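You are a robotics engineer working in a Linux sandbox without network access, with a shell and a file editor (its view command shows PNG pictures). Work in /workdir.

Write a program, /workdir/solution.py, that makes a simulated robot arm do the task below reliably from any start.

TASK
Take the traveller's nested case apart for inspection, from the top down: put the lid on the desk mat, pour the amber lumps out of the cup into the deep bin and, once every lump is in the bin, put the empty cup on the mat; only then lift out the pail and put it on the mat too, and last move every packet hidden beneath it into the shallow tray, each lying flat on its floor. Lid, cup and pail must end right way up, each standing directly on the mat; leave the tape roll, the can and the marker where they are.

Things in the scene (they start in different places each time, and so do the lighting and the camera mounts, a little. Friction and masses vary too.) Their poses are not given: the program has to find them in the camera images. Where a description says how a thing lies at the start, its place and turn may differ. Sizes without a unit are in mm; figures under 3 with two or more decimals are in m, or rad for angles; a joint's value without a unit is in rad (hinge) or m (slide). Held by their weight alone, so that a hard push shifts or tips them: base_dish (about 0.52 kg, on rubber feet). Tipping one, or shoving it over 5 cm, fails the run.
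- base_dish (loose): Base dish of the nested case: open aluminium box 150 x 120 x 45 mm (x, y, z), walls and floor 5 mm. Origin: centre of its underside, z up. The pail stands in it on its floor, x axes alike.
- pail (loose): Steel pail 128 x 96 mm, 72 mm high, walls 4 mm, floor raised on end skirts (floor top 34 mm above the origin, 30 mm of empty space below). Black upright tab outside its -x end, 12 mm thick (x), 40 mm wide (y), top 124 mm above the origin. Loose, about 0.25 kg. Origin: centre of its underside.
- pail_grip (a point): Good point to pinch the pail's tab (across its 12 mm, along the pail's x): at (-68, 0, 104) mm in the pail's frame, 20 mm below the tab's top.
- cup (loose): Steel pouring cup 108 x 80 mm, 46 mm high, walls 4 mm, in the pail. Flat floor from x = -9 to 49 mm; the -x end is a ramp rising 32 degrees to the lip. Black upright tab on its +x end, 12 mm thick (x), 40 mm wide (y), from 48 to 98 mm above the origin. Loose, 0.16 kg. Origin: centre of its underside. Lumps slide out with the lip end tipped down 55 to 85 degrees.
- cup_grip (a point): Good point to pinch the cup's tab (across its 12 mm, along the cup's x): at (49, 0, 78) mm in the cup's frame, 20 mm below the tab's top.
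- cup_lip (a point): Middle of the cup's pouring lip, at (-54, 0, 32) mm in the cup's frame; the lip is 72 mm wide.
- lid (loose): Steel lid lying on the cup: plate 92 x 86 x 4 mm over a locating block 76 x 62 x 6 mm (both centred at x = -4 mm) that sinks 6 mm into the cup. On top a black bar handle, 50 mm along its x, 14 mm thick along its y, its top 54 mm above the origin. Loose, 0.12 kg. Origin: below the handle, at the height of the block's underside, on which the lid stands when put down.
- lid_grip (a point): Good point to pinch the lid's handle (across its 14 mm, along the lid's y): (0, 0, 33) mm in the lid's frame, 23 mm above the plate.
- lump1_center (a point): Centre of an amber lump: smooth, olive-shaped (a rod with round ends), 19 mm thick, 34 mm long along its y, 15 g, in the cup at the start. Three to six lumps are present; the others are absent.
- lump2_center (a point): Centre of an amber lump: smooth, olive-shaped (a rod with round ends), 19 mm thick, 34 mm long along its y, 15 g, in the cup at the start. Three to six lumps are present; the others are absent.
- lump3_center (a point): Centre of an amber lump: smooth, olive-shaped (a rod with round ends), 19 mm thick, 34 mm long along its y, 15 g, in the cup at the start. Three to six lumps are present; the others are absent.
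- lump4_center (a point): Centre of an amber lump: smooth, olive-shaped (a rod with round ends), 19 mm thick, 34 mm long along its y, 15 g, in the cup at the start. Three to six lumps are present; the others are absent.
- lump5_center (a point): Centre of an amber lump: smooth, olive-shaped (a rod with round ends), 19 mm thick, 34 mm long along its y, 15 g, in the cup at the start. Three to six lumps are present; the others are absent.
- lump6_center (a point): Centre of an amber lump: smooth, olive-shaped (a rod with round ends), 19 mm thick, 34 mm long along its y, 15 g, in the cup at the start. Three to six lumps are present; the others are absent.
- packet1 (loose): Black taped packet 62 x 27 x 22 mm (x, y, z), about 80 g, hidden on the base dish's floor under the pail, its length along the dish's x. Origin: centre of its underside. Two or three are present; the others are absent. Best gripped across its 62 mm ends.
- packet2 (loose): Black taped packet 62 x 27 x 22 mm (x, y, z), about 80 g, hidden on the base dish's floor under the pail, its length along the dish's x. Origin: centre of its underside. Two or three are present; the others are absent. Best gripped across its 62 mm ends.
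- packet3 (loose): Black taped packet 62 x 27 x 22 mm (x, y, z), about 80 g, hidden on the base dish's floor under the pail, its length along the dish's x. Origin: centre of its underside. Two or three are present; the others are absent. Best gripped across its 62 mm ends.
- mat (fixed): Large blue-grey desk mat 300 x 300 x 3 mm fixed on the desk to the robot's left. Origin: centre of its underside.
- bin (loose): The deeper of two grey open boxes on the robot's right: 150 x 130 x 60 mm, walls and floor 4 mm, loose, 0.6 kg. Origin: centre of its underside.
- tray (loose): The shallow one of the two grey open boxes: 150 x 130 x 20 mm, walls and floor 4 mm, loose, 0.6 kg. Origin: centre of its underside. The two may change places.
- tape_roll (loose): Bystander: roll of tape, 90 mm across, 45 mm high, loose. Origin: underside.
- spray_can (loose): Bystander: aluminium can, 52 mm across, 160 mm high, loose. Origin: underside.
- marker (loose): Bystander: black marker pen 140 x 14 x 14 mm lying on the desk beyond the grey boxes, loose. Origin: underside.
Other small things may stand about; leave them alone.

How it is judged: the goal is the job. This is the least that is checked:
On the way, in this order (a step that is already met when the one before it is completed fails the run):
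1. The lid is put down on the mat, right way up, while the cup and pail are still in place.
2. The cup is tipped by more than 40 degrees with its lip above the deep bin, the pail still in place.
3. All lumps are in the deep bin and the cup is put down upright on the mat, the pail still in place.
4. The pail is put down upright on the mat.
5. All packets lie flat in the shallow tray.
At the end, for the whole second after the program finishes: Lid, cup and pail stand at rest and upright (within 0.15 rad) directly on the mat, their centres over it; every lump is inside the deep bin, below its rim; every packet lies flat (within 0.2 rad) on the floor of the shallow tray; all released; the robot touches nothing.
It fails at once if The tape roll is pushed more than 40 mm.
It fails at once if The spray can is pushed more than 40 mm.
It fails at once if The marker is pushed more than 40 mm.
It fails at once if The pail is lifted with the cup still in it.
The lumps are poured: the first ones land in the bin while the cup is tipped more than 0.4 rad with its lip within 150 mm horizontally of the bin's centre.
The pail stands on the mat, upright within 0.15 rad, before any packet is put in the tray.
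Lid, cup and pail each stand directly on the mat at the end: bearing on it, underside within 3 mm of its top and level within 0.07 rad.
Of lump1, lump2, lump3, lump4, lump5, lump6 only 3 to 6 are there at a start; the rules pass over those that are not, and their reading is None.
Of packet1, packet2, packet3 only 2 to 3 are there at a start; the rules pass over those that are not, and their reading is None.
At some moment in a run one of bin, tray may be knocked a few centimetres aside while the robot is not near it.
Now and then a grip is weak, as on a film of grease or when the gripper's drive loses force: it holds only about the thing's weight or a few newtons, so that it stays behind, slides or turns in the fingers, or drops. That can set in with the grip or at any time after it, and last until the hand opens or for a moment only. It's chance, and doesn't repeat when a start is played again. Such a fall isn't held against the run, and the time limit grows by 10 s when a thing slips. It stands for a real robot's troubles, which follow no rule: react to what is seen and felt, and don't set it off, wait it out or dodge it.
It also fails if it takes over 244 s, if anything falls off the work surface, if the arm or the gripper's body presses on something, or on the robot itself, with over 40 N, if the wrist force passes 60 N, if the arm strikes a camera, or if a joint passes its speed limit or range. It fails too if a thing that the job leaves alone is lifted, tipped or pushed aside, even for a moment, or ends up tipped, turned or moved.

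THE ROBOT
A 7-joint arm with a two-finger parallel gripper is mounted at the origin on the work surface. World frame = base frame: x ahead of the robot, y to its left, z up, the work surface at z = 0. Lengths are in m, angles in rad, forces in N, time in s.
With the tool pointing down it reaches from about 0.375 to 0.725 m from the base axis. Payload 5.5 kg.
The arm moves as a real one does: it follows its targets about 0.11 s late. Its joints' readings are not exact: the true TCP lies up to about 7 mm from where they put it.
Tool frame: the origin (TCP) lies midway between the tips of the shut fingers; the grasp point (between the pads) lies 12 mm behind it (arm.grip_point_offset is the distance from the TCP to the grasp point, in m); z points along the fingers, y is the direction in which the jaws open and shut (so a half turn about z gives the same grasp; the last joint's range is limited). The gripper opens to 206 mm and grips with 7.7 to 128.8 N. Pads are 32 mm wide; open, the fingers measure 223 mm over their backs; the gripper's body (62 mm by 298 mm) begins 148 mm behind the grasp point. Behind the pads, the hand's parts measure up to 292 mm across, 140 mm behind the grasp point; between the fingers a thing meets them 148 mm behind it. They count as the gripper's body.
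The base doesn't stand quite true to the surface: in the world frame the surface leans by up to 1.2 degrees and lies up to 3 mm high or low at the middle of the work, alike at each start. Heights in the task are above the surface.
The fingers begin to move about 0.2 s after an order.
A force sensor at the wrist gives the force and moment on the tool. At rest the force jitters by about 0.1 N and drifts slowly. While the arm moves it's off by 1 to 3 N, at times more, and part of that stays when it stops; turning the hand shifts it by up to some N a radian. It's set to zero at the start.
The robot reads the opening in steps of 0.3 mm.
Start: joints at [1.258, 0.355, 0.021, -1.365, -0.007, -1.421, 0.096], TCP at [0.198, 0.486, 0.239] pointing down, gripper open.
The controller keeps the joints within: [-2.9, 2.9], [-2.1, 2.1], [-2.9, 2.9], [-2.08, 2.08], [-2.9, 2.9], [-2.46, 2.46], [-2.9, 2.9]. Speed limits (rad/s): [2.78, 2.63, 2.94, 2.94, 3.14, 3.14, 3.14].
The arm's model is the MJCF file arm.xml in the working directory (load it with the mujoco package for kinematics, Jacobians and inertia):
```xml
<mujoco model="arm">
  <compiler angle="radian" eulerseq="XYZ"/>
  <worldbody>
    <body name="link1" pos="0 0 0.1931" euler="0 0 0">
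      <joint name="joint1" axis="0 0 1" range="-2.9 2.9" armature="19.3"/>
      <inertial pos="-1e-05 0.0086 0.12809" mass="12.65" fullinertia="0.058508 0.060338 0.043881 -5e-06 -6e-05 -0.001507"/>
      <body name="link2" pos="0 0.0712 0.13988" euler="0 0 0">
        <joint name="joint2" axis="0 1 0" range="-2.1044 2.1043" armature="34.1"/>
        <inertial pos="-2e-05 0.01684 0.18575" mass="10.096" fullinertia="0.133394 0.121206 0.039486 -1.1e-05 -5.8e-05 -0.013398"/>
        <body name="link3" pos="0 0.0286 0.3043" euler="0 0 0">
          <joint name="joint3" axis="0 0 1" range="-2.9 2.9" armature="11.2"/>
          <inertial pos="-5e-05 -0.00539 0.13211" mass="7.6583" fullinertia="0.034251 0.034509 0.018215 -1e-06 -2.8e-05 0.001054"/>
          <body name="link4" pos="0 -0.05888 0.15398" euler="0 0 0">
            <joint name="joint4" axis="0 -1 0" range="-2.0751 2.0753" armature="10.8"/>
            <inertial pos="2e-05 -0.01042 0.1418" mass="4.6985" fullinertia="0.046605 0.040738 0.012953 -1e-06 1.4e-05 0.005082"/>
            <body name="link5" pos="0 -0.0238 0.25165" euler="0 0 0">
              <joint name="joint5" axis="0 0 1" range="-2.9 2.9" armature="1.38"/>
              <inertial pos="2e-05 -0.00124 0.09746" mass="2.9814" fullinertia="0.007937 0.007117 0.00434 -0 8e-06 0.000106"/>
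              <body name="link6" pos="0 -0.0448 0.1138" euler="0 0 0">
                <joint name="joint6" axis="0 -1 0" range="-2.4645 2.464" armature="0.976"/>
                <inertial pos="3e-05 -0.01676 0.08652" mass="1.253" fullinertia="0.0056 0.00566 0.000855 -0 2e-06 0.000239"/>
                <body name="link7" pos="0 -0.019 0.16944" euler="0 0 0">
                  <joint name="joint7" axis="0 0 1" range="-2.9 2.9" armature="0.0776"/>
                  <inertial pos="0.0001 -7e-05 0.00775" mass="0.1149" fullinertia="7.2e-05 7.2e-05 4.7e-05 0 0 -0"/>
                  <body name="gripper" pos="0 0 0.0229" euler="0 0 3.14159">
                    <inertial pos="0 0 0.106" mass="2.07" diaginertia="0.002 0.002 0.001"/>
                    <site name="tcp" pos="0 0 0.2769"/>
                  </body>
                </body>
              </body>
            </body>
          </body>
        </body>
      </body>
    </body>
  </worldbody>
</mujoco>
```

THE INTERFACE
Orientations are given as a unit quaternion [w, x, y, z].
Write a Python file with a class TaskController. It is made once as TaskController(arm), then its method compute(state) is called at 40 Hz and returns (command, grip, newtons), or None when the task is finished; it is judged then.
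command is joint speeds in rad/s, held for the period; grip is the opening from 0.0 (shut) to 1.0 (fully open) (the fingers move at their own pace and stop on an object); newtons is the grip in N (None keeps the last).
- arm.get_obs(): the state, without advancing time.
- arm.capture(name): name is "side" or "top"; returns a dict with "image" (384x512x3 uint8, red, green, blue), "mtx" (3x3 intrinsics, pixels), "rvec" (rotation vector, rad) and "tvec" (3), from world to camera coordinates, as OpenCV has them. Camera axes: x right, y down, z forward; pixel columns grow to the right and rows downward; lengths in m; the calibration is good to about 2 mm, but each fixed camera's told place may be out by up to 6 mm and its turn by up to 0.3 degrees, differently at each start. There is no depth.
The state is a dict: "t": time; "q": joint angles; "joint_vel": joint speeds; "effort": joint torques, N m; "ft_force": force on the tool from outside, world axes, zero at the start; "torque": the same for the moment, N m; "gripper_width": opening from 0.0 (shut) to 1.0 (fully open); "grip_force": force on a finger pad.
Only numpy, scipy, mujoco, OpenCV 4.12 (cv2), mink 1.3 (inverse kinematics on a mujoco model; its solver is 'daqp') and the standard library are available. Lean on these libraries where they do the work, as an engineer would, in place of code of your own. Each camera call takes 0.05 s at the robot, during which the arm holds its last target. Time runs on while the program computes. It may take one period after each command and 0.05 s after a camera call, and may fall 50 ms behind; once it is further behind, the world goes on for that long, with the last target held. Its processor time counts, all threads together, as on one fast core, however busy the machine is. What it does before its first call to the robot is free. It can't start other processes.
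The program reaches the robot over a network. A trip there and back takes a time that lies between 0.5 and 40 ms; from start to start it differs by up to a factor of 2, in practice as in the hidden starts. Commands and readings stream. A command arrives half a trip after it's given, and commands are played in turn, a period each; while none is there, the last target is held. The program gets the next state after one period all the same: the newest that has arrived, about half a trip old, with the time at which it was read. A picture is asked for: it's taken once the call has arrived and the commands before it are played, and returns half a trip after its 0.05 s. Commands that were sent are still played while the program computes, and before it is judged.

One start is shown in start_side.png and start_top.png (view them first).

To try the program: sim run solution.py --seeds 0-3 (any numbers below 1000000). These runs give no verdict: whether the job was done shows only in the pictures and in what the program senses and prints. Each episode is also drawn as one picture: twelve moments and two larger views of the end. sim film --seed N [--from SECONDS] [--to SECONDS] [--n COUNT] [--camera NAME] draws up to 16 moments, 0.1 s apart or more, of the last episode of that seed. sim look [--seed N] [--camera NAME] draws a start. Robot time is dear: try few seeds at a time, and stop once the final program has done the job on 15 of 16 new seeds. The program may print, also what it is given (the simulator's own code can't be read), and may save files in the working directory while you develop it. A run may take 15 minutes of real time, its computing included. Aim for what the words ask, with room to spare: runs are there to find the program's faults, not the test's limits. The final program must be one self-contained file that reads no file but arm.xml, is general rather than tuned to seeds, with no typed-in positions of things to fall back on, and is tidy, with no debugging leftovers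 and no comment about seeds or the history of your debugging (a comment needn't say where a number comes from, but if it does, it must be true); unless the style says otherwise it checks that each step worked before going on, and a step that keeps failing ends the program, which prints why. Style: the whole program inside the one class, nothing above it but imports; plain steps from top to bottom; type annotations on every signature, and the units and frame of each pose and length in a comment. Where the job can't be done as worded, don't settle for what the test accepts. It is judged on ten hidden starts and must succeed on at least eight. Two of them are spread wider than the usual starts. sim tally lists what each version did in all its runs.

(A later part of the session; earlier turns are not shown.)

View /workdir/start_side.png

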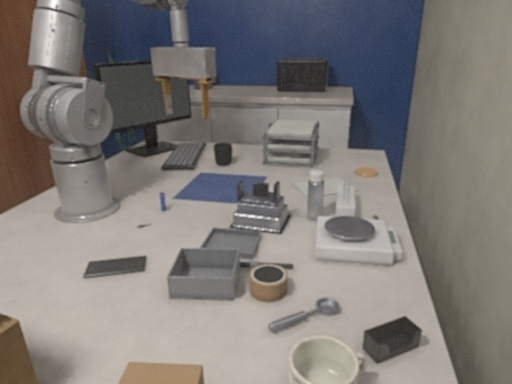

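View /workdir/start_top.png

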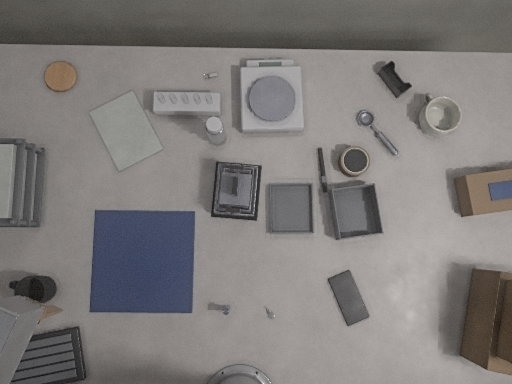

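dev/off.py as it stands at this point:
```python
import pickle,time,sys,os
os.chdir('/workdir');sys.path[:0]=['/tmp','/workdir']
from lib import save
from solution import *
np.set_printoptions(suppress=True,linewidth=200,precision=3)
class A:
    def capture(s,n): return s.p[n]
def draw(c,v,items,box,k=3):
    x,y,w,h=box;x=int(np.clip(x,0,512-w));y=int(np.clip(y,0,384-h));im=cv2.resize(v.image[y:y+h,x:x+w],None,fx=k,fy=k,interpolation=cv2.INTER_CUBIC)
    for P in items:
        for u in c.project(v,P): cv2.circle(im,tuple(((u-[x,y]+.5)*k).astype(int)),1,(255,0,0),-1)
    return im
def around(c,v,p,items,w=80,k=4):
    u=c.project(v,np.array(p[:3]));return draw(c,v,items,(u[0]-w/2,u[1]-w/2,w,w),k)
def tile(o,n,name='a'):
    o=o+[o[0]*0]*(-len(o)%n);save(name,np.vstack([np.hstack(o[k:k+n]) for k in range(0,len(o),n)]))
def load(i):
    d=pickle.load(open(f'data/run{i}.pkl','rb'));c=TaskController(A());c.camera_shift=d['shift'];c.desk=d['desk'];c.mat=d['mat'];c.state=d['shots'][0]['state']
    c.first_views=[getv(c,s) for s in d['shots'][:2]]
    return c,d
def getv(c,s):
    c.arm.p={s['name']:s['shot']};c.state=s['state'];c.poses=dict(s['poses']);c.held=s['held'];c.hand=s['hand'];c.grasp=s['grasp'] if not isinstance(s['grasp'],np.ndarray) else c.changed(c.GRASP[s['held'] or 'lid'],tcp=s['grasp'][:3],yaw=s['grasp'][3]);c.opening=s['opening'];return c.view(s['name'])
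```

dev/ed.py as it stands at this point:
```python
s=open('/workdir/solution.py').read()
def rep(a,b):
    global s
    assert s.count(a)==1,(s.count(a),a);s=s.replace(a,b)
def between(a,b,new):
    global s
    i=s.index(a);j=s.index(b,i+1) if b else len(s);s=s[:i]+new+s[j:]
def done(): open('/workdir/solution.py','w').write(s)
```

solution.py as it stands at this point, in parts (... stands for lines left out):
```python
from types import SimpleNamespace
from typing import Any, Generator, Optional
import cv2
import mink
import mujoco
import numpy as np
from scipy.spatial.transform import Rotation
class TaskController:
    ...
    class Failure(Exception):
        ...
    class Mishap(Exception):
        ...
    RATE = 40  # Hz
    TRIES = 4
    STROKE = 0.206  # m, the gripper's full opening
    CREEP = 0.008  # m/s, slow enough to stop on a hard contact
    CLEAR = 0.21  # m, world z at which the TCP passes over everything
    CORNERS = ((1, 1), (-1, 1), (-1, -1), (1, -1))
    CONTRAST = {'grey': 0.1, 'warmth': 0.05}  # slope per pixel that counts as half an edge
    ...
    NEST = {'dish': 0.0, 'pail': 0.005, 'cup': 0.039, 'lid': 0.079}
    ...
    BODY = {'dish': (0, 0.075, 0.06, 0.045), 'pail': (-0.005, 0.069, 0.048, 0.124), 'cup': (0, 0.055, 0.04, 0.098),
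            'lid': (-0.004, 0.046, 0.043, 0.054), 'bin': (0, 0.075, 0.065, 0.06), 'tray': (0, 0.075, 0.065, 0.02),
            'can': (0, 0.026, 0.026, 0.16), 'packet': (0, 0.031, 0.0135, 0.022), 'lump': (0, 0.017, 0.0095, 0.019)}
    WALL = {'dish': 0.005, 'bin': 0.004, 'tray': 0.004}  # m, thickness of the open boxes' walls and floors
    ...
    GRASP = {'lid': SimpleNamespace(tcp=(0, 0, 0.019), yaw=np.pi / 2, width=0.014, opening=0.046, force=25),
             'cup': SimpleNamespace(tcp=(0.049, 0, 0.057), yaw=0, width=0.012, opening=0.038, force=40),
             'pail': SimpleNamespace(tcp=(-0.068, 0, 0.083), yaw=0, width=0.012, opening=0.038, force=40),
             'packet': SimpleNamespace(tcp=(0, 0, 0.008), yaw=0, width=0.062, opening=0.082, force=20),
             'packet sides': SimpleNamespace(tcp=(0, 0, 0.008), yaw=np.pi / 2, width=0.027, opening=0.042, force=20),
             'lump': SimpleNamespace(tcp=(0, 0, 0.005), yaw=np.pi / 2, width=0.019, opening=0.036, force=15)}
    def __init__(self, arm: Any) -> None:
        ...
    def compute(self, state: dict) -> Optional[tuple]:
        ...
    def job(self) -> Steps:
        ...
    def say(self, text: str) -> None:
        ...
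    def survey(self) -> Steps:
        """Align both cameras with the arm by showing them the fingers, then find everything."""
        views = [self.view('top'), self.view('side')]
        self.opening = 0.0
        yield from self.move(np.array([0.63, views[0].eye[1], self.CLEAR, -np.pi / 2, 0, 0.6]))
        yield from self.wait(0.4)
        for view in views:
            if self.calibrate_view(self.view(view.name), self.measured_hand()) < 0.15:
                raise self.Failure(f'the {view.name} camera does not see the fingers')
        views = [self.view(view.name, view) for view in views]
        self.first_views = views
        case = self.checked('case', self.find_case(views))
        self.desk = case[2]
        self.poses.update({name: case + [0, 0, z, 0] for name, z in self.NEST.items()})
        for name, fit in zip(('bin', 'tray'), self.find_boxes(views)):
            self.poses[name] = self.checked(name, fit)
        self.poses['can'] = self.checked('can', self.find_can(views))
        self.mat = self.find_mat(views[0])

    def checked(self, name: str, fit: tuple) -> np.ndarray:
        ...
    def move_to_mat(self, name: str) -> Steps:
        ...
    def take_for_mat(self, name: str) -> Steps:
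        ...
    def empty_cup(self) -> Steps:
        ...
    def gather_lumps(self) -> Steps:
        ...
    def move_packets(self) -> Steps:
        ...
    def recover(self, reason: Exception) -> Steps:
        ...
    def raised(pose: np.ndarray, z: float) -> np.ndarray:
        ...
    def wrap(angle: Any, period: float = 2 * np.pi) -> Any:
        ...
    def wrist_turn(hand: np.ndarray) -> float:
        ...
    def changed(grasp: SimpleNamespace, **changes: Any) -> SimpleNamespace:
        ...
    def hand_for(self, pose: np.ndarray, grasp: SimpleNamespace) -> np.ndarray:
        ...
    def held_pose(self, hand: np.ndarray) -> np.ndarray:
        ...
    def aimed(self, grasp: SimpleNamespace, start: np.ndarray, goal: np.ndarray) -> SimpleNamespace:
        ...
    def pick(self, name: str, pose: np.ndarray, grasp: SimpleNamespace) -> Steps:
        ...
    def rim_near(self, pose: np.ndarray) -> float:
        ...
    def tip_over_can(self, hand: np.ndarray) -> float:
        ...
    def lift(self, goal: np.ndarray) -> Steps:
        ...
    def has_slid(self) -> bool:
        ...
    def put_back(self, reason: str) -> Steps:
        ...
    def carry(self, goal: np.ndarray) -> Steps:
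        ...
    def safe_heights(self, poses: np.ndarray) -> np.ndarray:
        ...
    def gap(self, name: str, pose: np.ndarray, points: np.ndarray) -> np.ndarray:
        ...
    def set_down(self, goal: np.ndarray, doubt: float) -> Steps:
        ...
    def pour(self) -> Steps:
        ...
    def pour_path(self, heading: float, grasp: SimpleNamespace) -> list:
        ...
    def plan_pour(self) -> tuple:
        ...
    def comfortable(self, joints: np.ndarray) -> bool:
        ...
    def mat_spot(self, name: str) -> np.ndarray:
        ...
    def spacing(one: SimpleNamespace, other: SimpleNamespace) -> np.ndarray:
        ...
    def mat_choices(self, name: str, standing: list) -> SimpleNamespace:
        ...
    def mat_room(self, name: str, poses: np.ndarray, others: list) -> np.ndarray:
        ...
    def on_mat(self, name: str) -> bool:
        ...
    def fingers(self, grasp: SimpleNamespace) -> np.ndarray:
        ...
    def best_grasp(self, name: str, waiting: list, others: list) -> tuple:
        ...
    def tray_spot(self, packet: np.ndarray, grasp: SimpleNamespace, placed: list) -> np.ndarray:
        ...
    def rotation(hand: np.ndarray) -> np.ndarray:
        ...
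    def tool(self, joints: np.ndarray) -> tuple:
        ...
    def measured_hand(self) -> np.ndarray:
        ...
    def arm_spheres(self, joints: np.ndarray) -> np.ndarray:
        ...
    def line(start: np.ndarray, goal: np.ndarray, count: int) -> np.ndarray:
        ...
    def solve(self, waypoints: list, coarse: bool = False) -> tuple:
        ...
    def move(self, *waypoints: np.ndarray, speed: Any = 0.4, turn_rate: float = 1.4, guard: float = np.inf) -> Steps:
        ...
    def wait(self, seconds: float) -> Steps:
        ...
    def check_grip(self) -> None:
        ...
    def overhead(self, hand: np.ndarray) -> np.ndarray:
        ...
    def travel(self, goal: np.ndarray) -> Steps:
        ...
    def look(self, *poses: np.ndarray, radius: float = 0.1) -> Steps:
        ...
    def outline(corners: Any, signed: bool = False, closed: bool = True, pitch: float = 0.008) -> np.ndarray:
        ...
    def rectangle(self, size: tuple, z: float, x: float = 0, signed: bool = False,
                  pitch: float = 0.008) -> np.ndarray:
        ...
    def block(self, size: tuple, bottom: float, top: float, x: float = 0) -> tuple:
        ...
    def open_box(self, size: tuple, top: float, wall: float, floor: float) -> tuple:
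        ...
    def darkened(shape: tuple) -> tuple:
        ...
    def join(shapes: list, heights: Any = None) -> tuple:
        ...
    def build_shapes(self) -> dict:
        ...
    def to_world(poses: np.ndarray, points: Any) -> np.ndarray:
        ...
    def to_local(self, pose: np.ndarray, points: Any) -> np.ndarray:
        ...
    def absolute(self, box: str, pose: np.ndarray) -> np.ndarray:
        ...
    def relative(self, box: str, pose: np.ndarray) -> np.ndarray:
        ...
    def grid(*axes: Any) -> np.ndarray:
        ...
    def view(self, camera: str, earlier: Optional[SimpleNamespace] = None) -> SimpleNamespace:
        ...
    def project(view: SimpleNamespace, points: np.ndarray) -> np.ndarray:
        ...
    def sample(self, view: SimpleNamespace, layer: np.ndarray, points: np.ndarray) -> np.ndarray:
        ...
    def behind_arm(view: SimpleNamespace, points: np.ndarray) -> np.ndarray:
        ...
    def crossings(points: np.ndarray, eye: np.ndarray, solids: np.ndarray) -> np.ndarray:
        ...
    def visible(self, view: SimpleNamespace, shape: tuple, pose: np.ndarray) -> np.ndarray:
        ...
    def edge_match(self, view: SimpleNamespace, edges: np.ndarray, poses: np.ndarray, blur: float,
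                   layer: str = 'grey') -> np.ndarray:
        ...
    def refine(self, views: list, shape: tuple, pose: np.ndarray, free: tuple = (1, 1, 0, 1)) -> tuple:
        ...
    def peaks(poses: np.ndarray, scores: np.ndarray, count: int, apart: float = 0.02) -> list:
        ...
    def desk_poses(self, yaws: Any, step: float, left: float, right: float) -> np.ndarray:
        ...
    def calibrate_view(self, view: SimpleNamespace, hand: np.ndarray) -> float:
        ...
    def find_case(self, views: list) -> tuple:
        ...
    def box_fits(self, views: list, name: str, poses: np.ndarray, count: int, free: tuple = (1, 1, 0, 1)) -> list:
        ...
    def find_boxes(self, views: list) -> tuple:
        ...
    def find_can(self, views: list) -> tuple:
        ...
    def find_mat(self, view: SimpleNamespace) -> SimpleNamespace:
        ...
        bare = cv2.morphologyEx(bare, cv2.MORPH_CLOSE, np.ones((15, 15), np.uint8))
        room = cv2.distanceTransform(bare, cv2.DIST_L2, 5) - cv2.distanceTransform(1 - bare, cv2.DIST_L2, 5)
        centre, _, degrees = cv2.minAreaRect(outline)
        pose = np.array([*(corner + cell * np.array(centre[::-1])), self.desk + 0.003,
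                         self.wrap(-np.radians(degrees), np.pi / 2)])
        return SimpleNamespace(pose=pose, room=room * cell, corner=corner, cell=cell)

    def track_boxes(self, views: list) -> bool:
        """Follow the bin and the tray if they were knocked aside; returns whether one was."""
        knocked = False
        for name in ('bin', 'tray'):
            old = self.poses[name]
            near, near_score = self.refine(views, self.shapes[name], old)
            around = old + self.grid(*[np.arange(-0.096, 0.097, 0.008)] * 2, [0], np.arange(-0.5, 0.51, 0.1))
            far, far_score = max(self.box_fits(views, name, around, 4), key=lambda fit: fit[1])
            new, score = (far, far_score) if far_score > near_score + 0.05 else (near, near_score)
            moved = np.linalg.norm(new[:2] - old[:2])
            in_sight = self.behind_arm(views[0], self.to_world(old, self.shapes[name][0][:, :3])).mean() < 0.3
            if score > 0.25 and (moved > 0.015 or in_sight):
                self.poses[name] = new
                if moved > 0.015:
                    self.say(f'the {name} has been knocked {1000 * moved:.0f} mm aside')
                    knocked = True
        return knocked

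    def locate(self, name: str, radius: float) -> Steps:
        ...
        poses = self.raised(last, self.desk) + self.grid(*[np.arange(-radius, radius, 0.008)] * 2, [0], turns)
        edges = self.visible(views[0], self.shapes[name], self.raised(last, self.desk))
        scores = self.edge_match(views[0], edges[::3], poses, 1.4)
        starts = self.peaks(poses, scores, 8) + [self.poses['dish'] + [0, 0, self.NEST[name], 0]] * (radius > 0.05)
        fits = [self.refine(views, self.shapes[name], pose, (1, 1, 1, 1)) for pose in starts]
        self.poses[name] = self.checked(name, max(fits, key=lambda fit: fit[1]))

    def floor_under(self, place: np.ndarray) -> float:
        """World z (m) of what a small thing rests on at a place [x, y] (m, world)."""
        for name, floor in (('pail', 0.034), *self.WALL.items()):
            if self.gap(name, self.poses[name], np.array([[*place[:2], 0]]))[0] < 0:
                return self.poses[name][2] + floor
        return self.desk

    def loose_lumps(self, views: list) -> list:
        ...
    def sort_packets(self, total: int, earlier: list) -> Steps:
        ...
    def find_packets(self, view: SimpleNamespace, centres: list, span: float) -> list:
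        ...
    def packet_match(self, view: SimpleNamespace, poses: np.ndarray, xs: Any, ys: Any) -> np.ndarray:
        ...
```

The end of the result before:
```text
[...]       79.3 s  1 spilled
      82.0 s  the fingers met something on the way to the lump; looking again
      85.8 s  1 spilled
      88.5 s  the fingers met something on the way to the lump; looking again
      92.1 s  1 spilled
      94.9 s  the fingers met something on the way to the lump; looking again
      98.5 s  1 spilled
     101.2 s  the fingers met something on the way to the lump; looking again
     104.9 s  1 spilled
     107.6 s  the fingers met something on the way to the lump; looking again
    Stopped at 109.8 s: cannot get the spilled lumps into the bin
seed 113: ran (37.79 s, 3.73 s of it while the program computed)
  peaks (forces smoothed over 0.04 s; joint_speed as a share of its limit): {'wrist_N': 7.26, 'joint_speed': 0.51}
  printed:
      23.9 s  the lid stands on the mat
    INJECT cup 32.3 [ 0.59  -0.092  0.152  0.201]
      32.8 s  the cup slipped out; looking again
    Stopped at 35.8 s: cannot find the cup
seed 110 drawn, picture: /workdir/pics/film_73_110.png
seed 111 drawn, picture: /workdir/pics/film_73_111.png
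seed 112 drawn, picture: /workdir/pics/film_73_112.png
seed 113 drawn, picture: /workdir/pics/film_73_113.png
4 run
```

```bash
cd /workdir/dev; cat > t11.py <<'E'
from off import *
o=[]
for i,t,n in eval(sys.argv[1]):
    c,d=load(i);S=d['shots'];k=[k for k,s in enumerate(S) if s['name']=='top' and s['state']['t']>=t][0]
    V=[getv(c,S[k]),getv(c,S[k+1])];P=S[min(k+2,len(S)-1)]['poses'];print(i,S[k]['state']['t'],P.get(n))
    for v in V:o.append(around(c,v,P[n] if n in P else S[k]['poses'][n],[c.to_world(p,c.visible(v,c.shapes[m],p)[::2,:3]) for m,p in P.items() if m in(n,'tray','bin')],160,3))
tile(o,4)
E
python t11.py "[(101,26,'tray'),(101,38,'tray'),(109,14,'lid'),(103,137,'tray'),(110,43,'cup'),(111,33,'cup'),(112,33,'cup'),(113,33,'cup')]"
```

View /tmp/a.png

```text
101 27.15 [ 0.519 -0.175  0.002 -0.01 ]
101 39.1083 [ 0.519 -0.175  0.002 -0.016]
109 16.5 [ 0.626  0.129  0.161 -0.503]
103 139.0 [ 0.539 -0.371  0.002  0.266]
110 45.2417 [ 0.648 -0.031  0.002  0.213]
111 35.5667 [ 0.547 -0.12   0.002  1.37 ]
112 35.4833 [ 0.486  0.087  0.044 -0.094]
113 35.8083 [ 0.552 -0.215  0.14   0.315]
```

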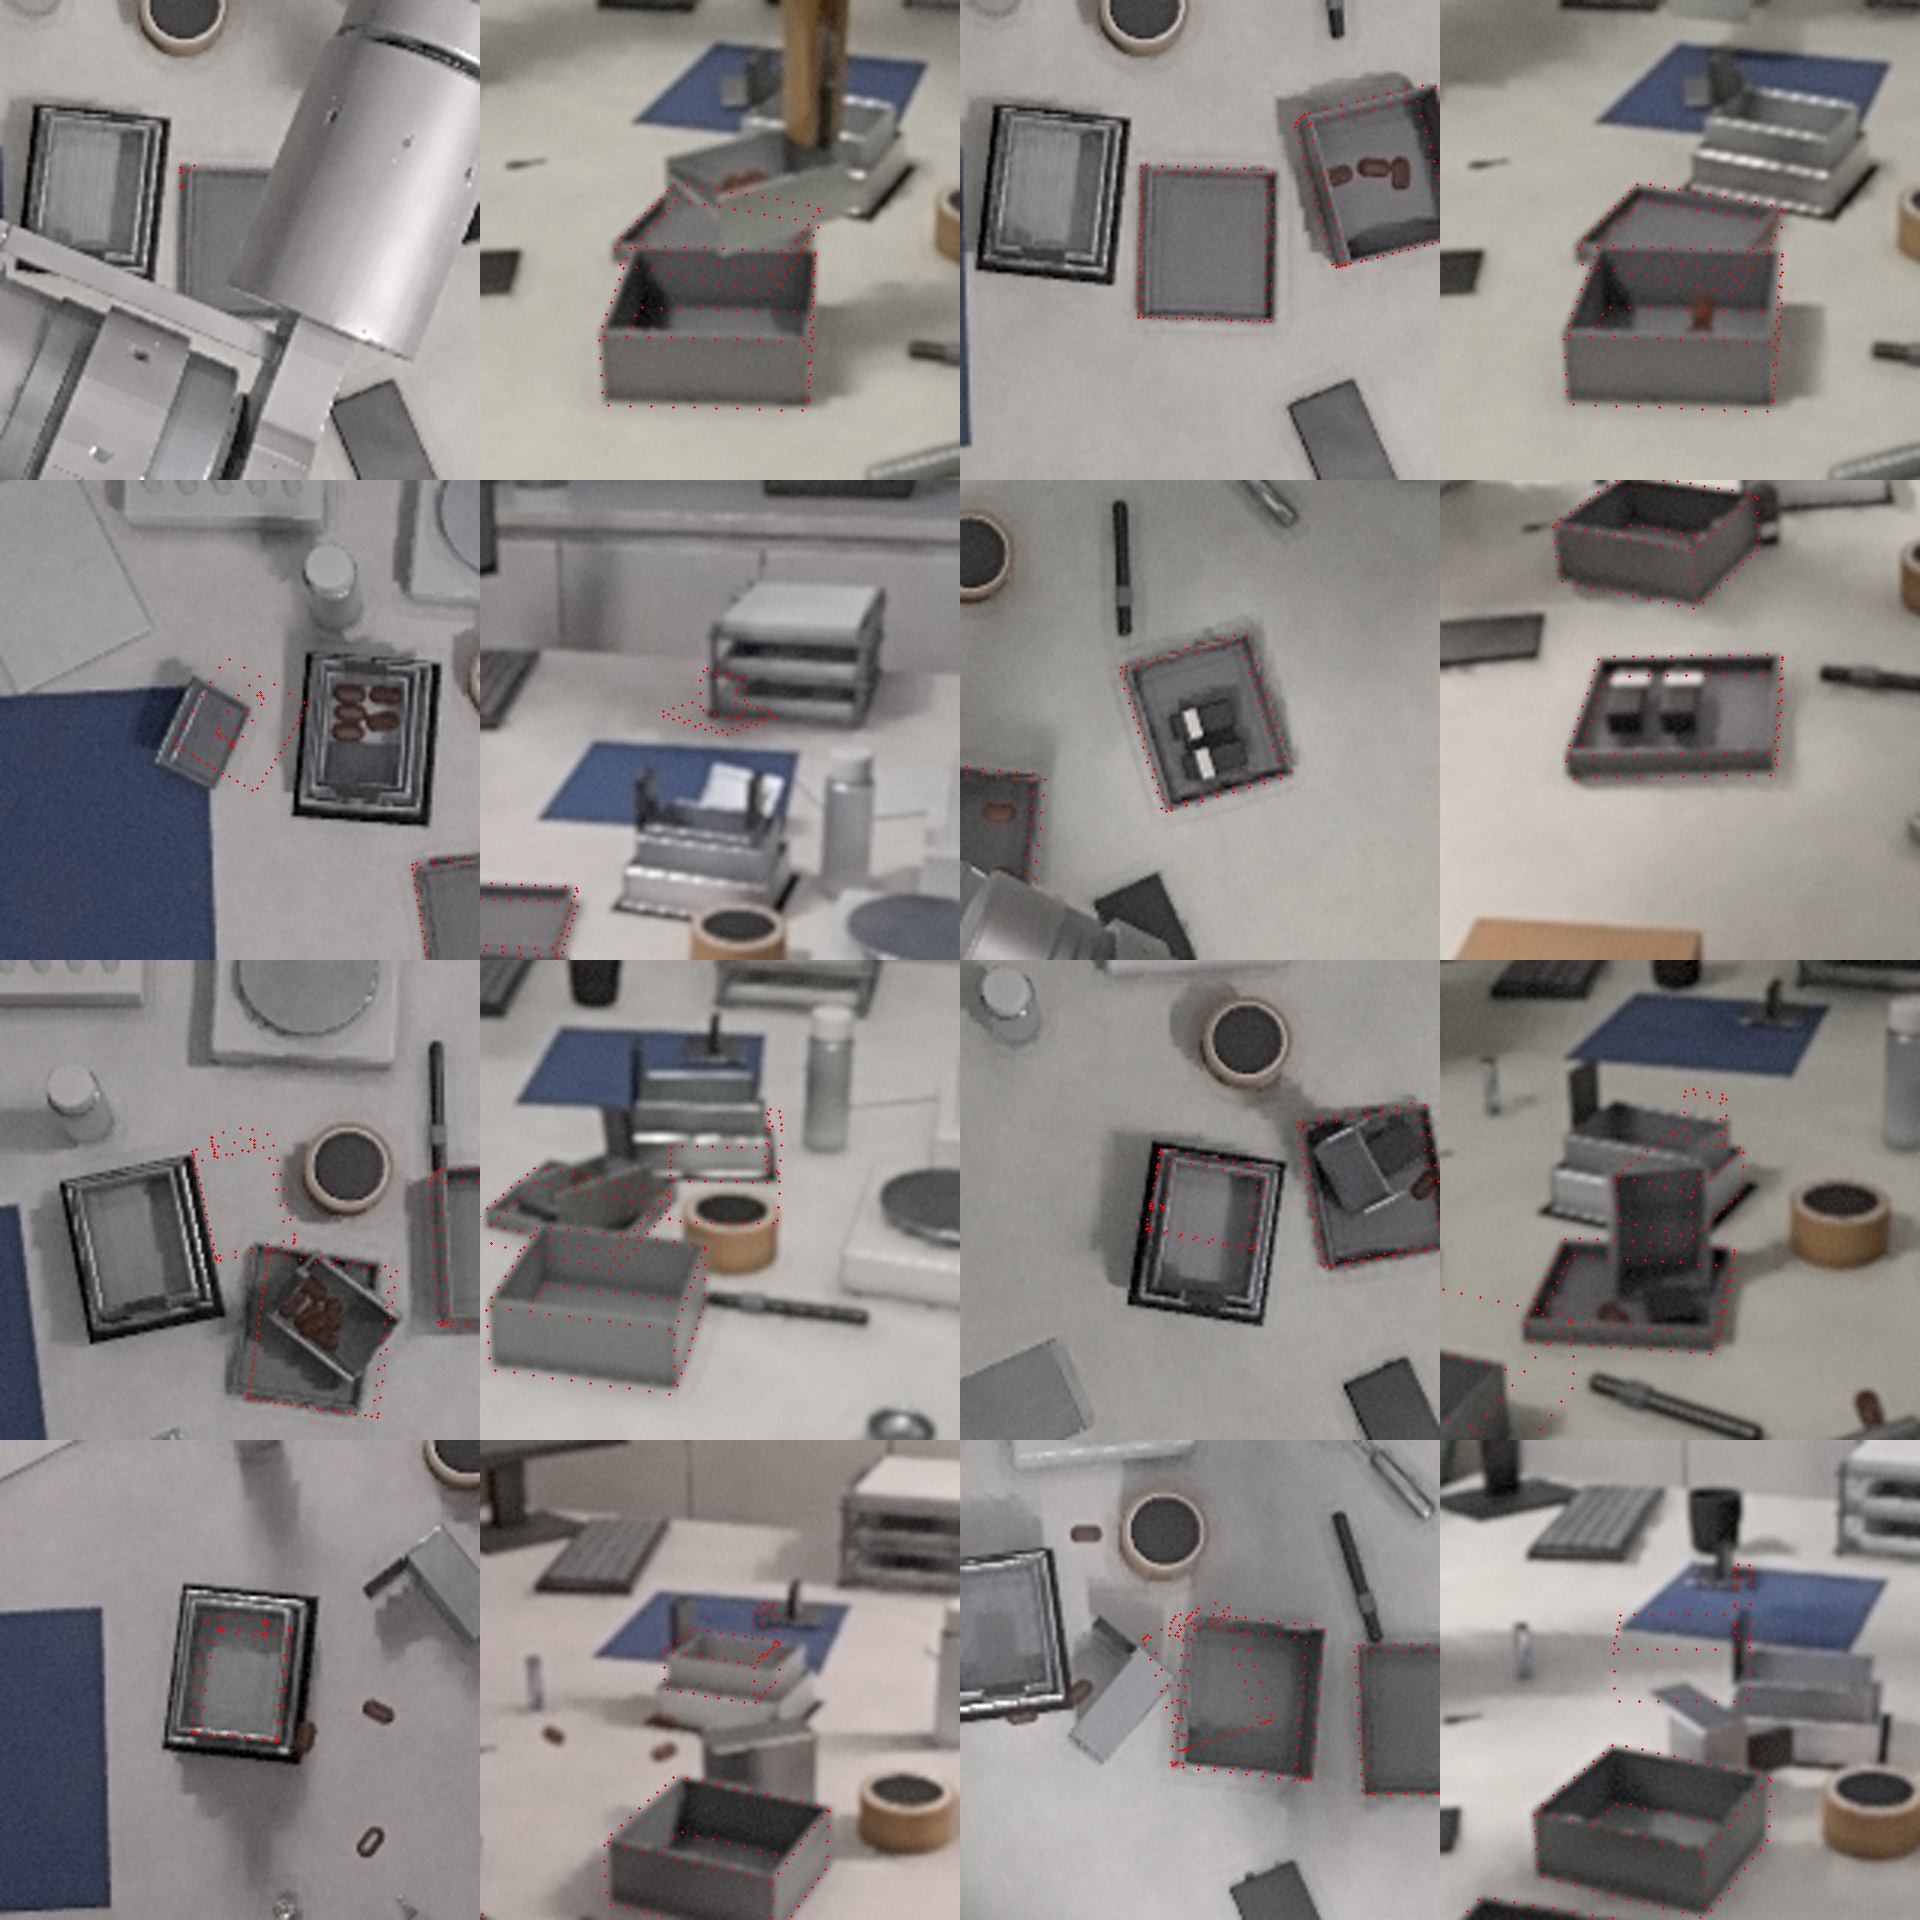

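```bash
cd /workdir/dev; cat > t12.py <<'E'
from off import *
import glob
def loc(c,V,name,last,radius):
    g=c.locate(name,radius);c.poses[name]=last
    def look(*a,**k):
        return V
        yield
    c.look=look;c.checked=lambda n,f:(setattr(c,'f',f),f[0])[1]
    for _ in g: pass
    return c.f
T={'pail':((12,40),72,124,-68),'cup':((12,40),48,98,49),'lid':((50,14),10,54)}
for i in (0,1,2,3,4,5,100,101,102,103,104,106,107,108,109,110,111,112,113):
    c,d=load(i);S=d['shots'];seen=set()
    for k,s in enumerate(S[:-1]):
        if s['who']=='look' and s['name']=='top':
            V=[getv(c,s),getv(c,S[k+1])];P=dict(c.poses)
            for name in ('lid','cup','pail'):
                key=(name,tuple(P[name].round(1)))
                if key in seen or c.behind_arm(V[0],P[name][None,:3])[0]:continue
                if name=='pail' and P['cup'][2]>.03 and P['cup'][2]<.06: continue
                seen.add(key);c.poses=dict(P);p,sc=loc(c,V,name,P[name],.18)
                sh=c.darkened(c.block(*T[name]));tb=[]
                for v in V:
                    e=c.visible(v,sh,p);tb.append(c.edge_match(v,e,p+c.grid(*[[-.002,0,.002]]*3,[0]),.7).max()/max(len(e),1))
                    pts=c.to_world(p,np.add(c.GRASP[name].tcp,c.grid([0],[0],[.015,.025,.033])));tb.append(c.sample(v,v.grey,pts[None]).mean()-np.median(V[0].grey))
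                print(i,round(s['state']['t']),name,'z',P[name][2].round(2),'off',(np.linalg.norm((p-P[name])[:2])*1e3).round(),c.wrap(p[3]-P[name][3]).round(1),round(sc,2),np.round(tb,2))
E
OMP_NUM_THREADS=1 python t12.py; python - <<'E'
from off import *
c,d=load(103);o=[]
for s in d['shots']:
    if s['who']=='look' and s['name']=='top' and s['state']['t']>66:
        v=getv(c,s);o.append(draw(c,v,[],(190,130,220,200),2.8))
tile(o,3)
E
```

View /tmp/a.png

```text
0 22 lid z 0.0 off 7.0 0.0 0.5 [ 0.54 -0.5   0.25 -0.54]
0 22 cup z 0.04 off 2.0 -0.0 0.26 [ 0.11 -0.71  0.38 -0.61]
0 51 lid z 0.01 off 1.0 -0.0 0.5 [ 0.54 -0.51  0.24 -0.54]
0 51 cup z 0.0 off 7.0 0.1 0.35 [ 0.04 -0.26  0.42 -0.58]
0 51 pail z 0.01 off 7.0 0.1 0.29 [ 0.18 -0.65  0.31 -0.8 ]
0 66 pail z 0.0 off 4.0 0.0 0.35 [ 0.29 -0.34  0.44 -1.  ]
1 23 lid z 0.0 off 5.0 -0.0 0.4 [ 0.47 -0.8   0.29 -0.54]
1 23 cup z 0.04 off 37.0 1.6 0.27 [-0.06 -0.56 -0.22 -0.33]
1 54 cup z 0.0 off 193.0 -1.4 0.32 [-0.08 -1.47  0.03 -1.04]
1 54 pail z 0.01 off 25.0 1.6 0.32 [ 0.68 -1.33 -0.14 -0.36]
1 69 pail z 0.0 off 7.0 -3.0 0.3 [ 0.09 -0.99  0.45 -0.12]
1 70 pail z 0.0 off 6.0 -3.1 0.3 [ 0.13 -1.11  0.43 -0.06]
2 23 lid z 0.0 off 5.0 0.0 0.55 [ 0.71 -0.37  0.38 -0.46]
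2 23 cup z 0.04 off 0.0 0.0 0.34 [-0.05 -0.84  0.39 -0.68]
2 54 cup z 0.0 off 7.0 0.0 0.37 [ 0.18 -0.53  0.32 -0.92]
2 54 pail z 0.01 off 1.0 -0.0 0.39 [-0.2  -0.86  0.34 -0.68]
2 69 pail z 0.0 off 5.0 -0.0 0.38 [ 0.61 -0.76  0.47 -0.87]
3 22 lid z 0.01 off 6.0 0.0 0.42 [ 0.52 -0.7   0.22 -0.77]
3 22 cup z 0.05 off 38.0 1.6 0.27 [-0.13 -0.27  0.06 -0.32]
3 51 lid z 0.0 off 0.0 0.0 0.41 [ 0.53 -0.74  0.23 -0.77]
3 51 cup z 0.01 off 194.0 -1.3 0.34 [ 0.   -1.44  0.31 -1.34]
3 51 pail z 0.01 off 1.0 0.0 0.33 [ 0.3  -0.79  0.28 -1.27]
3 66 cup z 0.0 off 201.0 -1.3 0.28 [ 0.03 -1.58  0.22 -1.32]
3 66 pail z 0.01 off 3.0 0.0 0.36 [ 0.39 -0.89 -0.15 -0.72]
4 22 lid z 0.01 off 5.0 0.0 0.4 [ 0.53 -0.98  0.28 -0.48]
4 22 cup z 0.04 off 44.0 -1.6 0.28 [ 0.43 -0.96 -0.09  0.01]
4 51 cup z 0.0 off 7.0 0.0 0.26 [ 0.34 -1.01  0.08 -0.6 ]
4 51 pail z 0.01 off 17.0 0.0 0.38 [ 0.72 -1.85  0.35 -0.62]
4 65 cup z 0.01 off 139.0 3.1 0.25 [-0.27 -0.34 -0.07  0.04]
4 65 pail z 0.01 off 166.0 -1.8 0.27 [ 0.04 -0.71 -0.06 -0.28]
5 23 lid z 0.0 off 4.0 0.0 0.49 [ 0.62 -0.62  0.29 -0.27]
5 23 cup z 0.04 off 39.0 -1.6 0.28 [ 0.59 -2.18 -0.09 -0.03]
5 52 cup z 0.0 off 223.0 -1.3 0.31 [ 0.05 -0.49 -0.01 -1.19]
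5 52 pail z 0.01 off 10.0 -0.0 0.3 [ 0.1  -0.74  0.31 -0.74]
5 66 pail z 0.01 off 6.0 0.0 0.35 [ 0.15 -0.43  0.29 -1.15]
100 25 lid z 0.01 off 3.0 0.0 0.41 [ 0.5  -0.35 -0.16 -0.34]
100 25 cup z 0.04 off 43.0 -1.6 0.2 [ 0.3  -0.7  -0.12 -0.26]
100 56 cup z 0.01 off 234.0 1.9 0.28 [ 0.03 -0.85  0.12 -1.4 ]
100 56 pail z 0.01 off 5.0 0.0 0.25 [ 0.3  -0.51  0.13 -0.4 ]
100 57 cup z -0.0 off 237.0 1.7 0.29 [-0.04 -0.81 -0.01 -1.56]
100 73 pail z 0.01 off 4.0 -3.1 0.29 [ 0.42 -0.64  0.17 -0.62]
100 74 pail z 0.0 off 1.0 -3.1 0.3 [ 0.43 -0.63  0.16 -0.74]
101 18 lid z 0.11 off 26.0 0.1 0.41 [ 0.42 -0.98  0.15 -0.77]
101 18 cup z 0.04 off 40.0 -1.6 0.27 [ 0.09 -0.99 -0.25 -0.28]
101 47 lid z 0.0 off 1.0 0.0 0.41 [ 0.38 -0.87  0.1  -0.71]
101 47 cup z 0.0 off 5.0 0.0 0.26 [ 0.12 -0.84  0.17 -0.71]
101 47 pail z 0.01 off 25.0 1.5 0.3 [ 0.56 -0.76 -0.11 -0.33]
101 65 pail z 0.0 off 3.0 -0.0 0.32 [ 0.22 -0.85  0.42 -0.89]
102 25 lid z 0.01 off 3.0 0.0 0.37 [ 0.48 -0.97 -0.02 -0.59]
102 25 cup z 0.04 off 17.0 -0.0 0.24 [ 0.13 -0.56  0.11 -0.28]
102 57 cup z 0.01 off 3.0 0.0 0.3 [ 0.15 -0.82  0.34 -0.56]
102 57 pail z 0.01 off 6.0 0.0 0.31 [ 0.05 -0.72  0.09 -0.5 ]
102 73 pail z 0.01 off 4.0 0.0 0.33 [ 0.01 -0.86 -0.01 -0.64]
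103 17 lid z 0.14 off 23.0 0.2 0.3 [ 0.32 -0.69  0.04 -0.38]
103 17 cup z 0.04 off 30.0 -3.1 0.29 [ 0.29 -0.75 -0.17 -0.27]
103 45 lid z 0.01 off 1.0 0.0 0.31 [ 0.33 -0.78  0.02 -0.55]
103 45 cup z 0.01 off 5.0 0.0 0.32 [ 0.3  -0.78  0.17 -0.44]
103 45 pail z 0.01 off 6.0 0.0 0.34 [-0.03 -0.44  0.24 -0.67]
103 66 pail z 0.01 off 4.0 -0.0 0.41 [ 0.44 -0.67  0.49 -1.28]
104 27 lid z 0.01 off 5.0 0.0 0.41 [ 0.6  -1.34  0.31 -0.6 ]
104 27 cup z 0.05 off 37.0 0.0 0.27 [-0.01 -0.9   0.29 -1.7 ]
104 58 cup z 0.01 off 3.0 0.0 0.3 [ 0.46 -1.16  0.49 -1.37]
104 58 pail z 0.01 off 4.0 0.0 0.33 [ 0.1  -0.97  0.58 -1.57]
104 59 cup z 0.0 off 7.0 -0.0 0.29 [ 0.38 -1.2   0.45 -1.3 ]
104 74 pail z 0.01 off 1.0 0.0 0.33 [ 0.35 -1.04  0.21 -1.31]
106 26 lid z 0.01 off 8.0 -0.0 0.59 [ 0.68  0.13  0.37 -0.32]
106 26 cup z 0.04 off 4.0 0.1 0.28 [ 0.18 -0.71  0.38 -0.73]
106 56 cup z 0.01 off 6.0 -0.0 0.35 [ 0.14 -0.11  0.28 -0.8 ]
106 56 pail z 0.01 off 3.0 0.0 0.33 [-0.06 -0.65  0.16 -0.63]
106 73 pail z 0.01 off 5.0 0.0 0.42 [ 0.31 -0.08  0.29 -0.76]
107 27 lid z 0.01 off 5.0 -0.0 0.44 [ 0.43 -0.98 -0.04 -0.76]
107 27 cup z 0.04 off 48.0 -1.6 0.27 [ 0.63 -1.59 -0.06 -0.11]
107 57 cup z 0.01 off 5.0 -0.0 0.27 [ 0.23 -1.08  0.29 -0.8 ]
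107 57 pail z 0.01 off 26.0 1.6 0.31 [ 0.68 -1.48 -0.11 -0.15]
107 74 pail z 0.01 off 4.0 0.0 0.37 [ 0.49 -0.91  0.43 -0.92]
108 17 lid z 0.14 off 41.0 0.2 0.27 [ 0.49 -0.69  0.03 -1.04]
108 17 cup z 0.05 off 3.0 0.0 0.31 [ 0.25 -0.53  0.4  -1.22]
108 38 lid z 0.01 off 2.0 0.0 0.42 [ 0.4  -0.91  0.4  -1.11]
108 66 cup z 0.01 off 5.0 -0.0 0.31 [ 0.28 -0.94  0.32 -0.82]
108 66 pail z 0.01 off 14.0 1.6 0.28 [ 0.67 -1.95 -0.05 -0.74]
108 84 pail z 0.01 off 1.0 0.0 0.35 [-0.1  -0.92  0.3  -0.94]
108 85 pail z 0.01 off 1.0 0.0 0.36 [ 0.04 -0.93  0.36 -1.01]
109 16 lid z 0.16 off 135.0 0.4 0.25 [ 0.11 -0.73 -0.    0.03]
109 16 cup z 0.04 off 39.0 -1.6 0.26 [ 0.51 -1.36 -0.19 -0.08]
110 15 lid z 0.12 off 4.0 -0.0 0.39 [ 0.41 -0.78  0.44 -0.86]
110 15 cup z 0.04 off 34.0 -0.0 0.25 [-0.52 -0.15 -0.26 -0.23]
110 33 lid z 0.0 off 5.0 -0.0 0.45 [ 0.48 -1.04  0.41 -0.74]
110 45 lid z 0.0 off 2.0 0.0 0.42 [ 0.47 -1.01  0.41 -0.83]
110 45 cup z 0.14 off 173.0 -0.3 0.25 [-0.03  0.13  0.08  0.1 ]
110 45 pail z 0.01 off 1.0 -0.0 0.37 [ 0.16 -0.9   0.54 -0.95]
110 47 cup z 0.0 off 121.0 1.5 0.23 [ 0.39 -1.22  0.29 -0.35]
111 23 lid z 0.01 off 6.0 -0.0 0.42 [ 0.53 -0.97  0.37 -0.85]
111 23 cup z 0.04 off 41.0 -1.6 0.29 [-0.08 -0.36 -0.   -0.19]
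111 36 cup z 0.15 off 183.0 1.3 0.26 [-0.3  -0.46 -0.03  0.09]
111 36 pail z 0.01 off 9.0 -0.1 0.31 [ 0.31 -1.04  0.42 -0.88]
111 37 cup z 0.0 off 25.0 1.6 0.25 [-0.16 -0.06 -0.01 -0.23]
112 23 lid z 0.01 off 5.0 0.0 0.38 [ 0.44 -1.    0.41 -0.67]
112 23 cup z 0.04 off 9.0 0.0 0.28 [ 0.09 -0.82  0.22 -0.55]
112 35 cup z 0.14 off 336.0 -0.5 0.22 [-0.07 -0.45 -0.01 -0.48]
112 35 pail z 0.01 off 12.0 0.0 0.33 [ 0.67 -2.1   0.23 -0.61]
113 24 lid z 0.01 off 5.0 -0.0 0.37 [ 0.47 -0.78  0.09 -0.55]
113 24 cup z 0.04 off 37.0 1.6 0.24 [ 0.45 -1.03 -0.04 -0.53]
113 36 cup z 0.14 off 159.0 -0.1 0.18 [-0.09  0.19 -0.1   0.14]
113 36 pail z 0.01 off 27.0 1.6 0.31 [ 0.47 -0.62 -0.08 -0.21]
```

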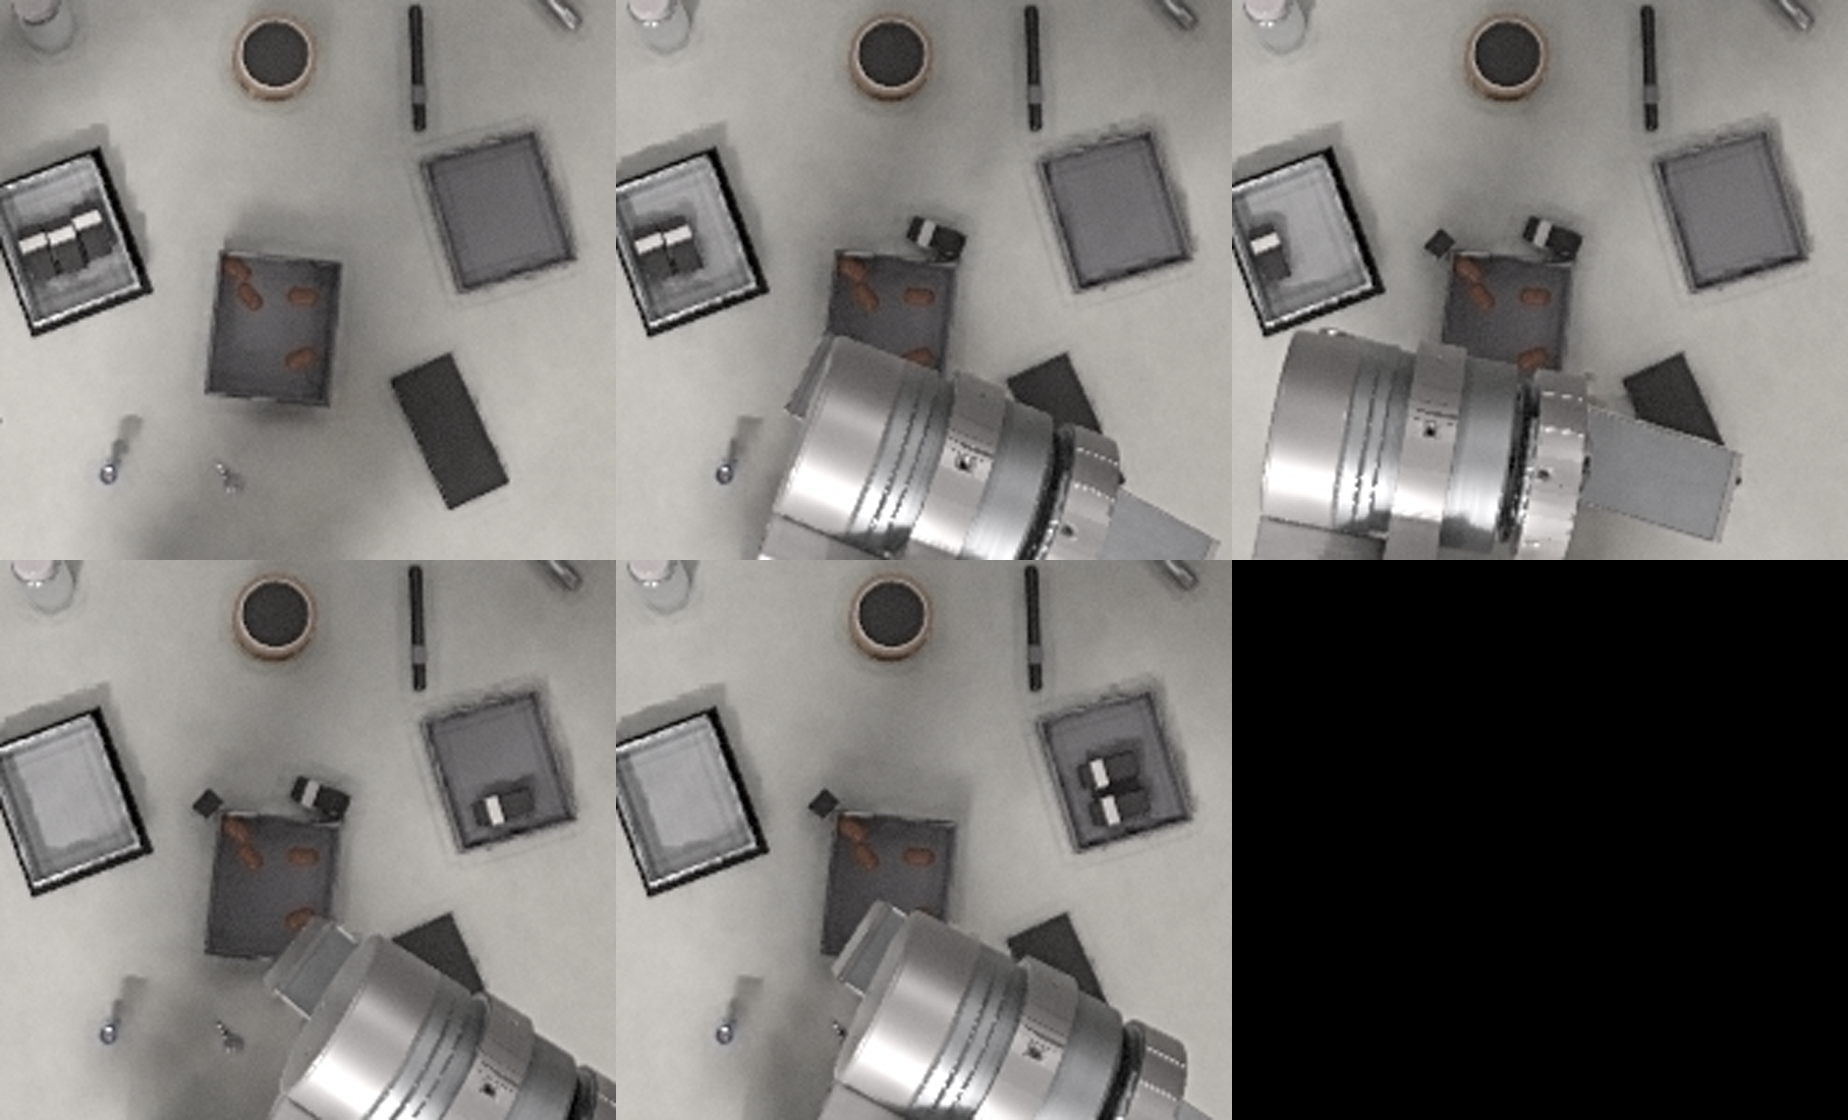

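```bash
cd /workdir/dev; python - <<'E'
from ed import *
between("    def track_boxes(","    def floor_under(",'''    def follow(self, name: str, views: list) -> Optional[np.ndarray]:
        """The new pose of the bin or the tray if it has been knocked aside or is in plain view from above."""
        old, other = self.poses[name], self.poses['tray' if name == 'bin' else 'bin']
        fits = [self.refine(views, self.shapes[name], old)]
        around = old + self.grid(*[np.arange(-0.096, 0.097, 0.008)] * 2, [0], np.arange(-0.5, 0.51, 0.1))
        around = around[np.linalg.norm((around - other)[:, :2], axis=1) > 0.1]
        fits += [(pose, score - 0.05) for pose, score in self.box_fits(views, name, around, 4)]
        new, score = max(fits, key=lambda fit: fit[1])
        in_view = self.behind_arm(views[0], self.to_world(old, self.shapes[name][0][:, :3])).mean() < 0.3
        return new if score > 0.22 and (in_view or np.linalg.norm((new - old)[:2]) > 0.015) else None

    def track_boxes(self, views: list) -> None:
        """Bring the poses of the bin and the tray up to date."""
        for name in ('bin', 'tray'):
            self.update_box(name, self.follow(name, views))

    def update_box(self, name: str, pose: Optional[np.ndarray]) -> bool:
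        """Take a box's new pose, if there is one; returns whether it has been knocked aside."""
        moved = 0 if pose is None else np.linalg.norm((pose - self.poses[name])[:2])
        if pose is not None:
            self.poses[name] = pose
        if moved > 0.015:
            self.say(f'the {name} has been knocked {1000 * moved:.0f} mm aside')
        return moved > 0.015

    def tab_colours(self, view: SimpleNamespace, name: str, poses: np.ndarray) -> np.ndarray:
        """Log colours (poses, points, 3) where the black tab or handle of a thing at each pose would show."""
        points = self.grid([-0.012, 0, 0.012], [0], [0.012, 0.02, 0.028])  # m from the TCP: along the pads, and up
        grasp = self.GRASP[name]
        points = self.to_world(np.array([*grasp.tcp, grasp.yaw + np.pi / 2]), points)
        return np.log(self.sample(view, view.image, self.to_world(poses, points)) + 15)

    def nested_pose(self, name: str, views: list) -> Optional[np.ndarray]:
        """The pose of the lid, cup or pail if its tab still looks as it did in the closed case."""
        home = self.case + [0, 0, self.NEST[name], 0]
        poses = home + self.grid(*[np.arange(-0.008, 0.0081, 0.002)] * 2, [0], [0])
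        change = np.abs(self.tab_colours(views[1], name, poses) - self.tab_colours(self.first_views[1], name, home[None]))
        return change.mean(1).max(1).min()

    def locate(self, name: str, radius: float) -> Steps:
        pass

''')
rep("        self.desk = case[2]\n","        self.case, self.desk = case, case[2]\n")
done()
E
cat > t13.py <<'E'
from off import *
R={}
for i in (0,1,2,3,4,5,100,101,102,103,104,106,107,108,109,110,111,112,113):
    c,d=load(i);S=d['shots'];c.case=[s for s in S if s['poses']][0]['poses']['dish']
    for k,s in enumerate(S[:-1]):
        if s['who']=='look' and s['name']=='top' and s['state']['t']<80:
            V=[getv(c,s),getv(c,S[k+1])];P=c.poses
            for n in ('lid','cup','pail'):
                h=c.case+[0,0,c.NEST[n],0];there=np.linalg.norm((P[n]-h)[:3])<.01
                R.setdefault((n,bool(there)),[]).append((round(float(c.nested_pose(n,V)),2),i))
                if P[n][2]<.02 and not there and i<109:
                    R.setdefault((n,'dark'),[]).append((round(float(c.tab_colours(V[1],n,P[n]+c.grid(*[[-.004,0,.004]]*2,[0],[0])).max(2).mean(1).min()-np.median(V[0].grey)),2),i))
for k,v in R.items():
    v=sorted(set(v));print(k,len(v),v[:9],'...',v[-9:])
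E
python t13.py
```

```text
('lid', False) 57 [(0.03, 110), (0.08, 4), (0.17, 107), (0.18, 107), (0.19, 4), (0.34, 101), (0.34, 107), (0.35, 101), (0.36, 101)] ... [(1.03, 111), (1.04, 111), (1.05, 106), (1.06, 106), (1.07, 106), (1.1, 106), (1.16, 100), (1.29, 108), (1.31, 108)]
('lid', 'dark') 51 [(-1.45, 104), (-1.39, 104), (-1.25, 108), (-1.18, 108), (-1.01, 108), (-0.99, 101), (-0.97, 101), (-0.96, 104), (-0.94, 104)] ... [(-0.5, 100), (-0.49, 100), (-0.44, 103), (-0.4, 100), (-0.34, 107), (-0.26, 106), (-0.25, 106), (-0.17, 100), (-0.16, 100)]
('cup', True) 20 [(0.01, 101), (0.02, 100), (0.02, 102), (0.02, 111), (0.02, 113), (0.03, 0), (0.03, 4), (0.03, 110), (0.03, 112)] ... [(0.04, 106), (0.04, 107), (0.04, 109), (0.05, 1), (0.05, 3), (0.07, 103), (0.07, 108), (0.08, 108), (0.1, 104)]
('pail', True) 43 [(0.01, 106), (0.02, 102), (0.02, 106), (0.02, 110), (0.02, 112), (0.03, 5), (0.03, 101), (0.03, 103), (0.03, 110)] ... [(0.07, 3), (0.07, 103), (0.08, 3), (0.08, 103), (0.08, 109), (0.1, 104), (0.11, 1), (0.13, 104), (0.16, 113)]
('cup', False) 36 [(0.05, 4), (0.06, 4), (0.06, 102), (0.07, 102), (0.18, 113), (0.19, 101), (0.22, 112), (0.23, 101), (0.23, 110)] ... [(0.93, 5), (0.95, 111), (1.03, 0), (1.04, 0), (1.11, 106), (1.12, 106), (1.25, 104), (1.31, 104), (1.32, 104)]
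('cup', 'dark') 40 [(-1.26, 104), (-1.23, 104), (-1.21, 104), (-1.13, 104), (-1.05, 108), (-0.94, 3), (-0.92, 108), (-0.9, 2), (-0.88, 106)] ... [(-0.54, 100), (-0.52, 1), (-0.51, 1), (-0.5, 103), (-0.49, 103), (-0.43, 103), (-0.41, 1), (-0.39, 100), (-0.36, 103)]
('pail', False) 17 [(0.11, 100), (0.13, 101), (0.14, 101), (0.18, 107), (0.2, 107), (0.24, 0), (0.31, 102), (0.33, 4), (0.34, 4)] ... [(0.34, 4), (0.4, 103), (0.43, 2), (0.44, 2), (0.48, 106), (0.63, 5), (1.04, 1), (1.25, 3), (1.56, 104)]
('pail', 'dark') 26 [(-1.34, 104), (-1.31, 104), (-1.11, 103), (-1.09, 103), (-1.0, 5), (-0.98, 3), (-0.96, 0), (-0.93, 2), (-0.91, 0)] ... [(-0.72, 106), (-0.62, 102), (-0.61, 102), (-0.6, 4), (-0.59, 1), (-0.57, 1), (-0.57, 4), (-0.45, 100), (-0.42, 100)]
```

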